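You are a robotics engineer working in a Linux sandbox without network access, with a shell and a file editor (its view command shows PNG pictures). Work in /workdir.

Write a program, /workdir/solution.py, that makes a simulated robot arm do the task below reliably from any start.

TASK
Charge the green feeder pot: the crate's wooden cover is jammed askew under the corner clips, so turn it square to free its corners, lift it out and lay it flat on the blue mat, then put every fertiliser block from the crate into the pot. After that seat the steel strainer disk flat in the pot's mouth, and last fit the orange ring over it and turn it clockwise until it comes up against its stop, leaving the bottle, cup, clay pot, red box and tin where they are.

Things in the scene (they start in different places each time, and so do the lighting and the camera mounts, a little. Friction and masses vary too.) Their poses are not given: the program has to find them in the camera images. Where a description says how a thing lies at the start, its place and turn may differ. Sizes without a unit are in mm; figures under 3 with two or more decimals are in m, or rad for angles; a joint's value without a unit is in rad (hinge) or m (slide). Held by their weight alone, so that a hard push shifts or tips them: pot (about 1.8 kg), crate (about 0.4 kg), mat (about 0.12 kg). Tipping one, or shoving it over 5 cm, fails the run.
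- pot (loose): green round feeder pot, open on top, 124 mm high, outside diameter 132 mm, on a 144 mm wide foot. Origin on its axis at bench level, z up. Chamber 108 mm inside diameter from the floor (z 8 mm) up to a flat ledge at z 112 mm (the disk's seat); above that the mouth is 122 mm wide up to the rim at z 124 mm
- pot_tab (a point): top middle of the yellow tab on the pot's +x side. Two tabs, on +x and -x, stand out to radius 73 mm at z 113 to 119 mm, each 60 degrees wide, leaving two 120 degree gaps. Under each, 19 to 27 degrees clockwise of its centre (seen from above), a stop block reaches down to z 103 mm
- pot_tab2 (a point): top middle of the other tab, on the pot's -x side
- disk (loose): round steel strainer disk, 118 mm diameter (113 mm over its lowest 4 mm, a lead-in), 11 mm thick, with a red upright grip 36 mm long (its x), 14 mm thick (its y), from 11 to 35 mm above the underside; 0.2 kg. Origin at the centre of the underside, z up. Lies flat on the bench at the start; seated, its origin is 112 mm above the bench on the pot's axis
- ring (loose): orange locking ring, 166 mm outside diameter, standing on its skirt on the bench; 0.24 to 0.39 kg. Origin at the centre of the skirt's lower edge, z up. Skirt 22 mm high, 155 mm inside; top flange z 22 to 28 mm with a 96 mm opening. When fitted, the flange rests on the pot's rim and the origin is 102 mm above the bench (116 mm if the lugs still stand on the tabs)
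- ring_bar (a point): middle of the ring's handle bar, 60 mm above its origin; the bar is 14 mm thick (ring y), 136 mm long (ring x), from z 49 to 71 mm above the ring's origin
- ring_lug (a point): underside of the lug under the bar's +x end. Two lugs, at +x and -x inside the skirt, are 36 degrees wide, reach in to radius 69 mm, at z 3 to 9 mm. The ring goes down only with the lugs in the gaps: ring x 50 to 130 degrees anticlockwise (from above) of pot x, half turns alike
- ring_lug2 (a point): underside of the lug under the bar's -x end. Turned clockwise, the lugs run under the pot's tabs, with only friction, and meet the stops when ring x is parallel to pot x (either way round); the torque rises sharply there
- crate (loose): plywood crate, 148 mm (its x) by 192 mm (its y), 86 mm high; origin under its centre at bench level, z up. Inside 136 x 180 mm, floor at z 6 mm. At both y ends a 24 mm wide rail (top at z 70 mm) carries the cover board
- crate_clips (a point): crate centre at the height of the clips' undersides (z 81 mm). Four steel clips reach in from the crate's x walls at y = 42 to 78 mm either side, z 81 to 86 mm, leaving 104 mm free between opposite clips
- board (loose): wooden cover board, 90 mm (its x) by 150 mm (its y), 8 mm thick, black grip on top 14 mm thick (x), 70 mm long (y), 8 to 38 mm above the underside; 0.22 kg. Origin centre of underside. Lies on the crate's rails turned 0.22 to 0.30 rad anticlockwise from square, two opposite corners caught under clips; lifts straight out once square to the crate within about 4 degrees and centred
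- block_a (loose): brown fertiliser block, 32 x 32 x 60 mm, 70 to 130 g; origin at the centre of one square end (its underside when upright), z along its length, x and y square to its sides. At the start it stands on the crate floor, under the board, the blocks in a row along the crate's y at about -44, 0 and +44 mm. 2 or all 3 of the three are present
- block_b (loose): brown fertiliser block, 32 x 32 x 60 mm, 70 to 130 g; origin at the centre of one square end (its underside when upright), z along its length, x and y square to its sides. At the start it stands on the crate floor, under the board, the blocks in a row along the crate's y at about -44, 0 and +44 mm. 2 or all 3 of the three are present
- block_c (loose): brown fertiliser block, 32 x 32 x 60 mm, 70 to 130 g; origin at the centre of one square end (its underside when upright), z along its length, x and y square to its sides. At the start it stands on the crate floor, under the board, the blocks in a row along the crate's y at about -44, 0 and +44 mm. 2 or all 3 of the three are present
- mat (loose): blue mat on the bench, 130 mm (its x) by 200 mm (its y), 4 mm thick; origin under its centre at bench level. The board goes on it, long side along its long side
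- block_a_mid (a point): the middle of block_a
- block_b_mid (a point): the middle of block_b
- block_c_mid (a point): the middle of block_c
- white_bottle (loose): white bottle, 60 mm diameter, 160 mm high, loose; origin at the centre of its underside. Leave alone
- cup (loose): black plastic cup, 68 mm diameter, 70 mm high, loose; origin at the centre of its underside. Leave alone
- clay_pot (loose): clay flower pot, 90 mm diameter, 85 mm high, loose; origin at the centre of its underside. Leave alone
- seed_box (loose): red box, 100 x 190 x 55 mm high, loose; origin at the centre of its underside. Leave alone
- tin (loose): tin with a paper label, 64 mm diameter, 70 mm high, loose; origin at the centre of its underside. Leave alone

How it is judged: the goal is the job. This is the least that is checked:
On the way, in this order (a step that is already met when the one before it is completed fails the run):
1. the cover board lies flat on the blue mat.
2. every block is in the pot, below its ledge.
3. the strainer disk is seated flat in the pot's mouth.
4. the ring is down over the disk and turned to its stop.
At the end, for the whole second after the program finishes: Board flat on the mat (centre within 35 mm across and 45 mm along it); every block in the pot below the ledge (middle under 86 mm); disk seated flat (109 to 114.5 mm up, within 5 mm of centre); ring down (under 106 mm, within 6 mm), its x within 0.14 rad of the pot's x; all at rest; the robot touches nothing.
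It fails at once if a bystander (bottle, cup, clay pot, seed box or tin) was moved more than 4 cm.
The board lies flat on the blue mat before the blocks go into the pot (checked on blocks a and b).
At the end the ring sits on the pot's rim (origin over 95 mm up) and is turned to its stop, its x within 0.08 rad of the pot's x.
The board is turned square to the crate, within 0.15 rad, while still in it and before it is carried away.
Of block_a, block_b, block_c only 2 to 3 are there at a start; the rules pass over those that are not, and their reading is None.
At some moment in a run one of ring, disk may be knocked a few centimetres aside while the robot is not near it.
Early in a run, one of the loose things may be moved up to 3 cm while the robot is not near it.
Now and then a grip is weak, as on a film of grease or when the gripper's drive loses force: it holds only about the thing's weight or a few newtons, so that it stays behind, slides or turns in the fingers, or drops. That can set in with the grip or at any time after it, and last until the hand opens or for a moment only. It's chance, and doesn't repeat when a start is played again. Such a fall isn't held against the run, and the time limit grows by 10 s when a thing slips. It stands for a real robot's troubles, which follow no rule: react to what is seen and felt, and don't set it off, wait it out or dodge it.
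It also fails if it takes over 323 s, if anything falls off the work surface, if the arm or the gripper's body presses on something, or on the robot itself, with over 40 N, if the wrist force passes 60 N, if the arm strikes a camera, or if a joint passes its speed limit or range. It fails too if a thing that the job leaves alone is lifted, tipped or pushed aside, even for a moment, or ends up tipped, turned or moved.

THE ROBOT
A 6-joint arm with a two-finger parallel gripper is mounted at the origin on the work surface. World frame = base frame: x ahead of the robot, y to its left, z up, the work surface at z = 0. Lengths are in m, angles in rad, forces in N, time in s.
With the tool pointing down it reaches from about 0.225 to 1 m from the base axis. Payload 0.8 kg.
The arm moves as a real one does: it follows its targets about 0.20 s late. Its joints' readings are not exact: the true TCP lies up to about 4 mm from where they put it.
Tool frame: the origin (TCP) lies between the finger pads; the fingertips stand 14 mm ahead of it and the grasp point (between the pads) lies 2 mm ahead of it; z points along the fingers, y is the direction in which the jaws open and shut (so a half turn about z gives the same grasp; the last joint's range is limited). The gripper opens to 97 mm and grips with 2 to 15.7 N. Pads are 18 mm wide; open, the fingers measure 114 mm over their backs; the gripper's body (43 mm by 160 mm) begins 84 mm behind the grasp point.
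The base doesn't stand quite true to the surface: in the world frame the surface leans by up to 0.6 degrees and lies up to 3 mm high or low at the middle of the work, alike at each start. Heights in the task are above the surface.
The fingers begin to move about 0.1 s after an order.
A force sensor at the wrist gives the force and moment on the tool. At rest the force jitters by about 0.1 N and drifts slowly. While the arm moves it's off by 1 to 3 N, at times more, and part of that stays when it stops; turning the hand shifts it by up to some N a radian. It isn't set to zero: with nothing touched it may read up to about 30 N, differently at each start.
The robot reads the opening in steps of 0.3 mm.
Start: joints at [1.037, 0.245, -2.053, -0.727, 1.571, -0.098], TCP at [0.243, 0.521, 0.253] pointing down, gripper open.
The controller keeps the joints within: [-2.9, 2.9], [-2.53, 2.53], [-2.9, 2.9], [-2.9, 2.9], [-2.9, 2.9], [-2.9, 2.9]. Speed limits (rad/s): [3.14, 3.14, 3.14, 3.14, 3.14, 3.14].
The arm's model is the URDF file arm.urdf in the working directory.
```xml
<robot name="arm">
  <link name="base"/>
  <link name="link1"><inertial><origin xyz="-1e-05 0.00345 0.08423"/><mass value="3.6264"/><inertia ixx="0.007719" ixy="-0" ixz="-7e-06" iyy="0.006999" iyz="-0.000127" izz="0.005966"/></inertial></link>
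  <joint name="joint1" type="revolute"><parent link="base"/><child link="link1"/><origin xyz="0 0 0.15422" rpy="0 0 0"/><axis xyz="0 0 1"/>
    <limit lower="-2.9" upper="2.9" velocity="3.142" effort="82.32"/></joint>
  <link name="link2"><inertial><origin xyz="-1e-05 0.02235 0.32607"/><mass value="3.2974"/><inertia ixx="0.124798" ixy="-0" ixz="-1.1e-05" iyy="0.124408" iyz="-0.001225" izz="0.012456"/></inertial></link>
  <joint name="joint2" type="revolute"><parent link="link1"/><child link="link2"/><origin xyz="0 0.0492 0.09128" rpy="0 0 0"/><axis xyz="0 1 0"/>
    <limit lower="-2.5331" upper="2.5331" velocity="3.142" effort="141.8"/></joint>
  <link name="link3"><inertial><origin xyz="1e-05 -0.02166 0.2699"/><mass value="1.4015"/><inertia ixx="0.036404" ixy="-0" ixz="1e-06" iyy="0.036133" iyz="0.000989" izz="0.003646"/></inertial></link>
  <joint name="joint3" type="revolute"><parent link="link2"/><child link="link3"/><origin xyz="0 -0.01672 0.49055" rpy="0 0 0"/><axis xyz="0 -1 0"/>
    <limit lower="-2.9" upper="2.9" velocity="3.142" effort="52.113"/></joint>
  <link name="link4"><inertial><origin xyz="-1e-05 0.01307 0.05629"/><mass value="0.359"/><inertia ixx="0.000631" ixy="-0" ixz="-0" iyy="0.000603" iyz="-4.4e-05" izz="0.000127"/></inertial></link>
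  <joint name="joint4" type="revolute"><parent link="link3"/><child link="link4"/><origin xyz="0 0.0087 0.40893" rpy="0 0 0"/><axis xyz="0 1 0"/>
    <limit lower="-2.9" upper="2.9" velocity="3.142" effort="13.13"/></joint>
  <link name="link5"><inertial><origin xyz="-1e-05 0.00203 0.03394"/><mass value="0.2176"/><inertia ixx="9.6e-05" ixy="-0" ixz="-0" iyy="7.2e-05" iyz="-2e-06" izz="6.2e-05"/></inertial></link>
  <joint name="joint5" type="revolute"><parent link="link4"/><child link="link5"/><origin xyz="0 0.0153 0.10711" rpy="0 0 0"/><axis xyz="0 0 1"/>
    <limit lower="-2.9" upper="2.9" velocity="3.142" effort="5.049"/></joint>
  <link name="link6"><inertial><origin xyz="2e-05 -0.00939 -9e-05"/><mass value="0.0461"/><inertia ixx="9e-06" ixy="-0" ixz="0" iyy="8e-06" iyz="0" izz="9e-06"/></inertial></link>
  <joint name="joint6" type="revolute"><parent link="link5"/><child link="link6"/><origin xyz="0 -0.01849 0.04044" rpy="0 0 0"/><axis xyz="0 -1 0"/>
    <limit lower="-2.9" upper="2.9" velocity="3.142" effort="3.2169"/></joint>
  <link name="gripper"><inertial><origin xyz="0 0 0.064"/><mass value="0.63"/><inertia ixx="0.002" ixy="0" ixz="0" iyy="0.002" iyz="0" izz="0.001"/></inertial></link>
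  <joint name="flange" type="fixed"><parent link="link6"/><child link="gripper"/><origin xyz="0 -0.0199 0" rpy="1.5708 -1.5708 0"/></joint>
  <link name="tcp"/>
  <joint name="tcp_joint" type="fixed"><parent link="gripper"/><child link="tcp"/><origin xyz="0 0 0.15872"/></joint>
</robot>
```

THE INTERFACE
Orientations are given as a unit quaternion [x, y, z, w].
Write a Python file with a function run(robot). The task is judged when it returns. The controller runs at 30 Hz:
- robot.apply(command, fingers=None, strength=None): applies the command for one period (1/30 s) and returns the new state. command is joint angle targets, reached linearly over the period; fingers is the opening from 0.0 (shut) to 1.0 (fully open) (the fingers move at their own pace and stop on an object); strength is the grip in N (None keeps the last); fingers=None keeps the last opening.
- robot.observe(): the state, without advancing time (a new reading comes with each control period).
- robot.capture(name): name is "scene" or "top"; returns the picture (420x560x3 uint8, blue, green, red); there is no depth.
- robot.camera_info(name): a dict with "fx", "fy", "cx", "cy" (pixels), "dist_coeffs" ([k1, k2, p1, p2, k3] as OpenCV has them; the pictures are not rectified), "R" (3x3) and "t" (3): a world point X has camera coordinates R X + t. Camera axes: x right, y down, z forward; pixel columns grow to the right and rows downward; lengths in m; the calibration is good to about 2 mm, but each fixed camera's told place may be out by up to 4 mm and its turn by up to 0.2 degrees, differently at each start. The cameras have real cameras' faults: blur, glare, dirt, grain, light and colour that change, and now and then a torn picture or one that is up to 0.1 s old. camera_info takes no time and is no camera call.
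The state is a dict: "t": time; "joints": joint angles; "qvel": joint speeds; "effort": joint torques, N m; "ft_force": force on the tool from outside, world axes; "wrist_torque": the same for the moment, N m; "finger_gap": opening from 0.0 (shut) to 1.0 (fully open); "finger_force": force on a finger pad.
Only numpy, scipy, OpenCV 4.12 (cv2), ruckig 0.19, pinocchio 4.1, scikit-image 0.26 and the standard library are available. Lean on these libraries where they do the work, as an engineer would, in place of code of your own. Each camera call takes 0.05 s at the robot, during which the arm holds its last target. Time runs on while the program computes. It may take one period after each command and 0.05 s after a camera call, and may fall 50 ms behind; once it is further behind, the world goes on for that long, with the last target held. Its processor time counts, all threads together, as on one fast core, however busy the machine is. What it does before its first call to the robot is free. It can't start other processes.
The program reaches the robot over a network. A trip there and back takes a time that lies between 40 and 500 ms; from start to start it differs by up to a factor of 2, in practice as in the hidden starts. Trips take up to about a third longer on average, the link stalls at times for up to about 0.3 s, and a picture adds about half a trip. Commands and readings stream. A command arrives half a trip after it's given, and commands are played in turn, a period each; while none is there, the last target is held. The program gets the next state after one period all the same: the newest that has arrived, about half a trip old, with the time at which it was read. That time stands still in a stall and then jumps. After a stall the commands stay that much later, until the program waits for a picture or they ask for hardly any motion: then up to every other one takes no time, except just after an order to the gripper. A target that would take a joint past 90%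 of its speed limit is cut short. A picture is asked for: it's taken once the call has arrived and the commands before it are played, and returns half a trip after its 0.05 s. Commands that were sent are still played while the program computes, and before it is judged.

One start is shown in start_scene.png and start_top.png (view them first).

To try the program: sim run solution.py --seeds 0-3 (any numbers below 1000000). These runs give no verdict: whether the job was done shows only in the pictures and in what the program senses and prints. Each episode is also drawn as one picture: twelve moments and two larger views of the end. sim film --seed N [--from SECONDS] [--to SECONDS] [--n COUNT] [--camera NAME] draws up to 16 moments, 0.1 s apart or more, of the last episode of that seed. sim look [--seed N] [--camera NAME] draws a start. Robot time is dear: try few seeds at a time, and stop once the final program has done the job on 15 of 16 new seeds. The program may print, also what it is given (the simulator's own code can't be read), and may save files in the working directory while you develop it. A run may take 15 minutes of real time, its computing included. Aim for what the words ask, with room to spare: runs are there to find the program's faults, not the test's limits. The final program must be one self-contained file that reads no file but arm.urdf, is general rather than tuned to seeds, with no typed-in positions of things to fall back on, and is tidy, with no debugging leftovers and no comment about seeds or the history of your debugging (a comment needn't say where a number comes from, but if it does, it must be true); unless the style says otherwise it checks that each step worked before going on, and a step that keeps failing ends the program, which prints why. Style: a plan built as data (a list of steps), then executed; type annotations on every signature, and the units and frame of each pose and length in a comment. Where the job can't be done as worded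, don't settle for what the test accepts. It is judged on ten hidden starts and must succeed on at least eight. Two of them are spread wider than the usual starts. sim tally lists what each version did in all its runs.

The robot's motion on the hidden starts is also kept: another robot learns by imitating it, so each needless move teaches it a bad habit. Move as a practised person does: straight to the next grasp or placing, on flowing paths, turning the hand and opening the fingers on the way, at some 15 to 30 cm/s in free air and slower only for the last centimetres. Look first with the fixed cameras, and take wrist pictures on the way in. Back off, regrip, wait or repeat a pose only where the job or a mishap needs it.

View /workdir/start_scene.png

View /workdir/start_top.png

```bash
cd /workdir; ls -la; sim --help; sim run --help; sim look --help; sim film --help; nproc; python -V; cat arm.urdf | head -5
```

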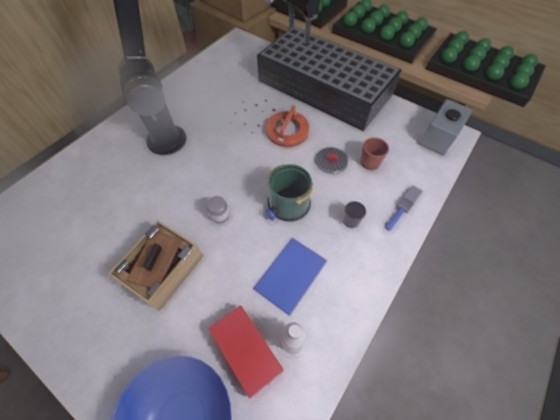

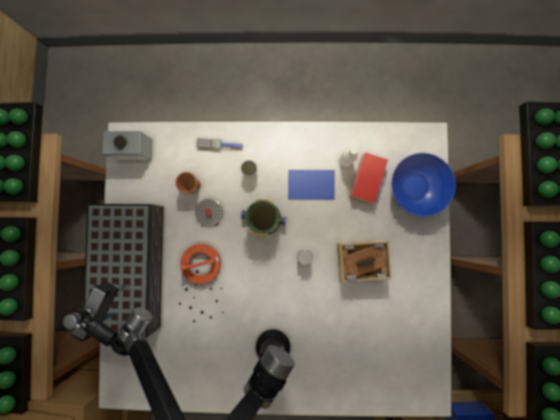

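```text
total 500
drwxr-xr-x  3 agent agent   4096 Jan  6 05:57 .
drwxr-xr-x 23 root  root    4096 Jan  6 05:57 ..
-rw-r--r--  1 agent agent   3025 Jan  1  1970 arm.urdf
drwxr-xr-x  2 agent agent   4096 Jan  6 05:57 pics
-rw-r--r--  1 agent agent 231027 Jan  1  1970 start_scene.png
-rw-r--r--  1 agent agent 259924 Jan  1  1970 start_top.png
usage: sim [-h] {run,look,film,tally} ...

positional arguments:
  {run,look,film,tally}

options:
  -h, --help            show this help message and exit
usage: sim run [-h] [--seeds SEEDS] [--film] program

positional arguments:
  program

options:
  -h, --help     show this help message and exit
  --seeds SEEDS
  --film
usage: sim look [-h] [--seed SEED] [--camera CAMERA]

options:
  -h, --help       show this help message and exit
  --seed SEED
  --camera CAMERA
usage: sim film [-h] [--seed SEED] [--from START] [--to STOP] [--n N]
                [--camera CAMERA]

options:
  -h, --help       show this help message and exit
  --seed SEED
  --from START
  --to STOP
  --n N
  --camera CAMERA
4
Python 3.13.15
<robot name="arm">
  <link name="base"/>
  <link name="link1"><inertial><origin xyz="-1e-05 0.00345 0.08423"/><mass value="3.6264"/><inertia ixx="0.007719" ixy="-0" ixz="-7e-06" iyy="0.006999" iyz="-0.000127" izz="0.005966"/></inertial></link>
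  <joint name="joint1" type="revolute"><parent link="base"/><child link="link1"/><origin xyz="0 0 0.15422" rpy="0 0 0"/><axis xyz="0 0 1"/>
    <limit lower="-2.9" upper="2.9" velocity="3.142" effort="82.32"/></joint>
```

```bash
cd /workdir; ls pics; sim look --seed 1; sim look --seed 2 --camera top; sim tally; ls pics; python -c "
import cv2
a=cv2.imread('start_scene.png');b=cv2.imread('start_top.png')
cv2.imwrite('/tmp/a.png',cv2.resize(a[90:330,90:410],None,fx=4,fy=4,interpolation=cv2.INTER_CUBIC))
cv2.imwrite('/tmp/b.png',cv2.resize(b[140:300,160:410],None,fx=5,fy=5,interpolation=cv2.INTER_CUBIC))
"; pip list 2>/dev/null
```

View /tmp/a.png

View /tmp/b.png

```text
picture: /workdir/pics/look_1.png
picture: /workdir/pics/look_2.png
no runs yet
look_1.png
look_2.png
```

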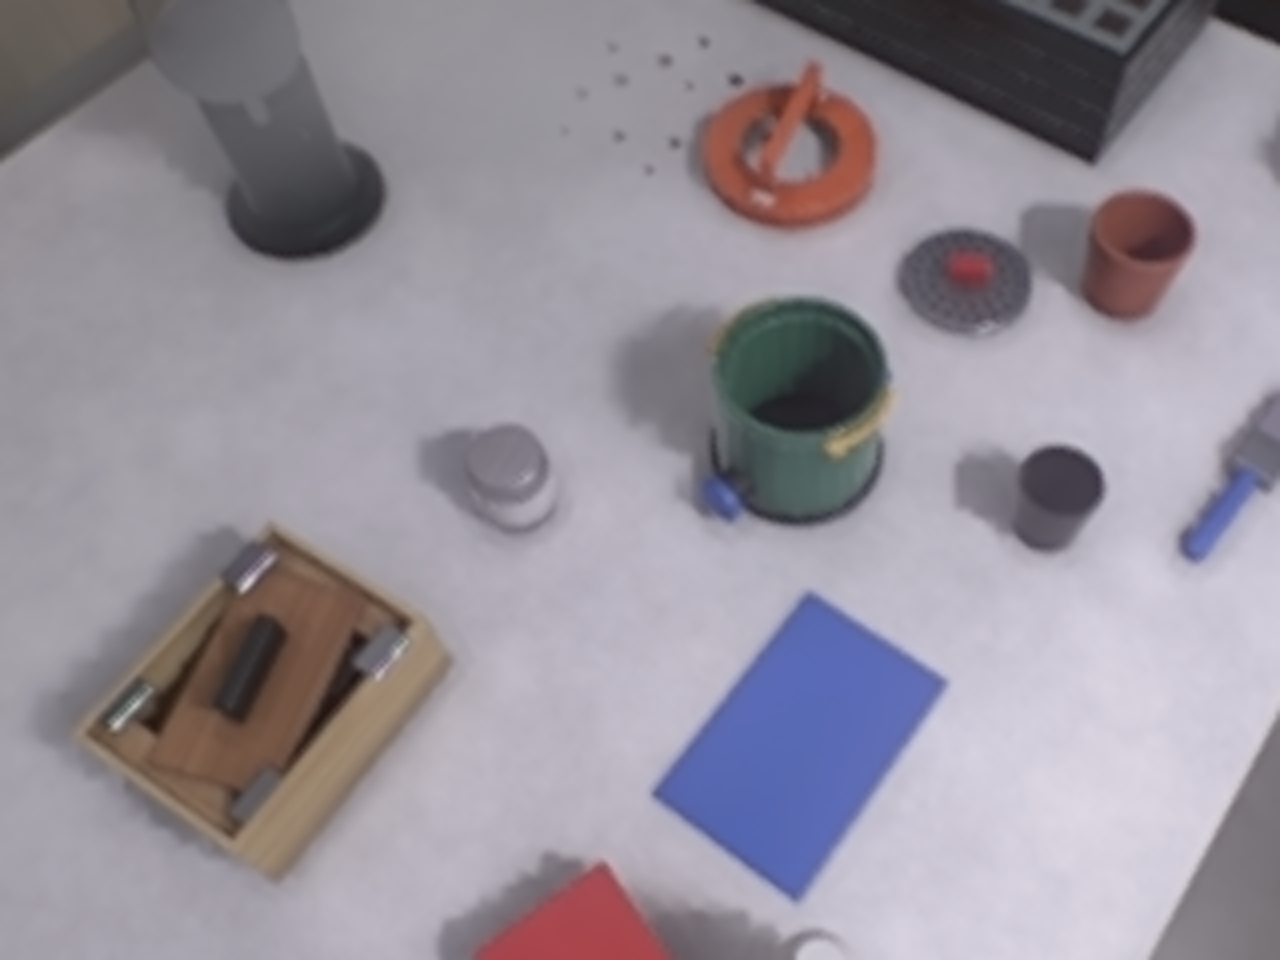

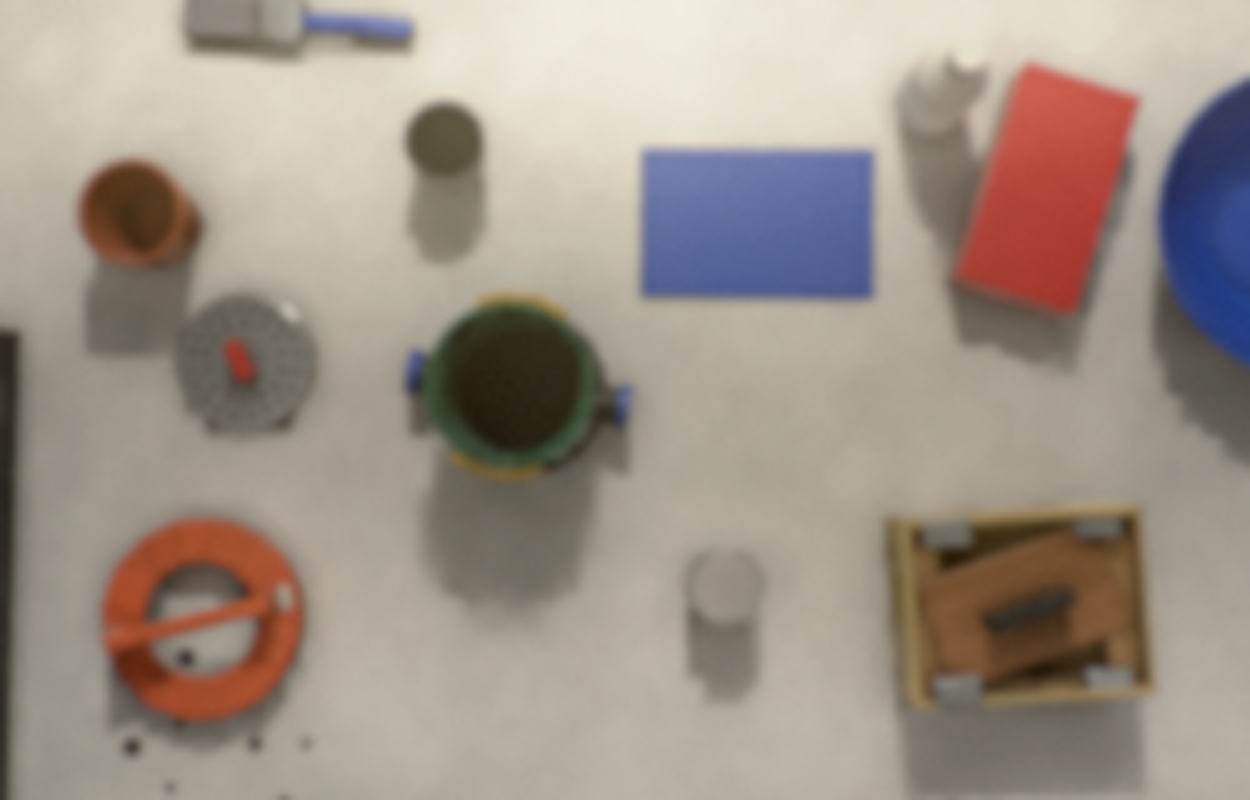

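```bash
cd /workdir; mkdir -p looks; time (for s in $(seq 0 23); do for c in scene top; do sim look --seed $s --camera $c >/dev/null; cp pics/look_$s.png looks/${c}_$s.png; done; done); python -c "
import cv2,numpy as np
print(cv2.imread('looks/top_0.png').shape)
for c in ['top','scene']:
  ims=[cv2.resize(cv2.imread(f'looks/{c}_{s}.png'),(560,420)) for s in range(12)]
  cv2.imwrite(f'/tmp/{c}.png',np.vstack([np.hstack(ims[i*3:i*3+3]) for i in range(4)]))
"
```

View /tmp/top.png

View /tmp/scene.png

```text
cp: cannot stat 'pics/look_0.png': No such file or directory
cp: cannot stat 'pics/look_0.png': No such file or directory

real	1m21.980s
user	0m1.382s
sys	0m0.393s
[ WARN:0@0.008] global loadsave.cpp:275 findDecoder imread_('looks/top_0.png'): can't open/read file: check file path/integrity
Traceback (most recent call last):
  File "<string>", line 3, in <module>
    print(cv2.imread('looks/top_0.png').shape)
          ^^^^^^^^^^^^^^^^^^^^^^^^^^^^^^^^^^^
AttributeError: 'NoneType' object has no attribute 'shape'
```

```text
The path /tmp/top.png does not exist. Please provide a valid path.
```

```text
The path /tmp/scene.png does not exist. Please provide a valid path.
```

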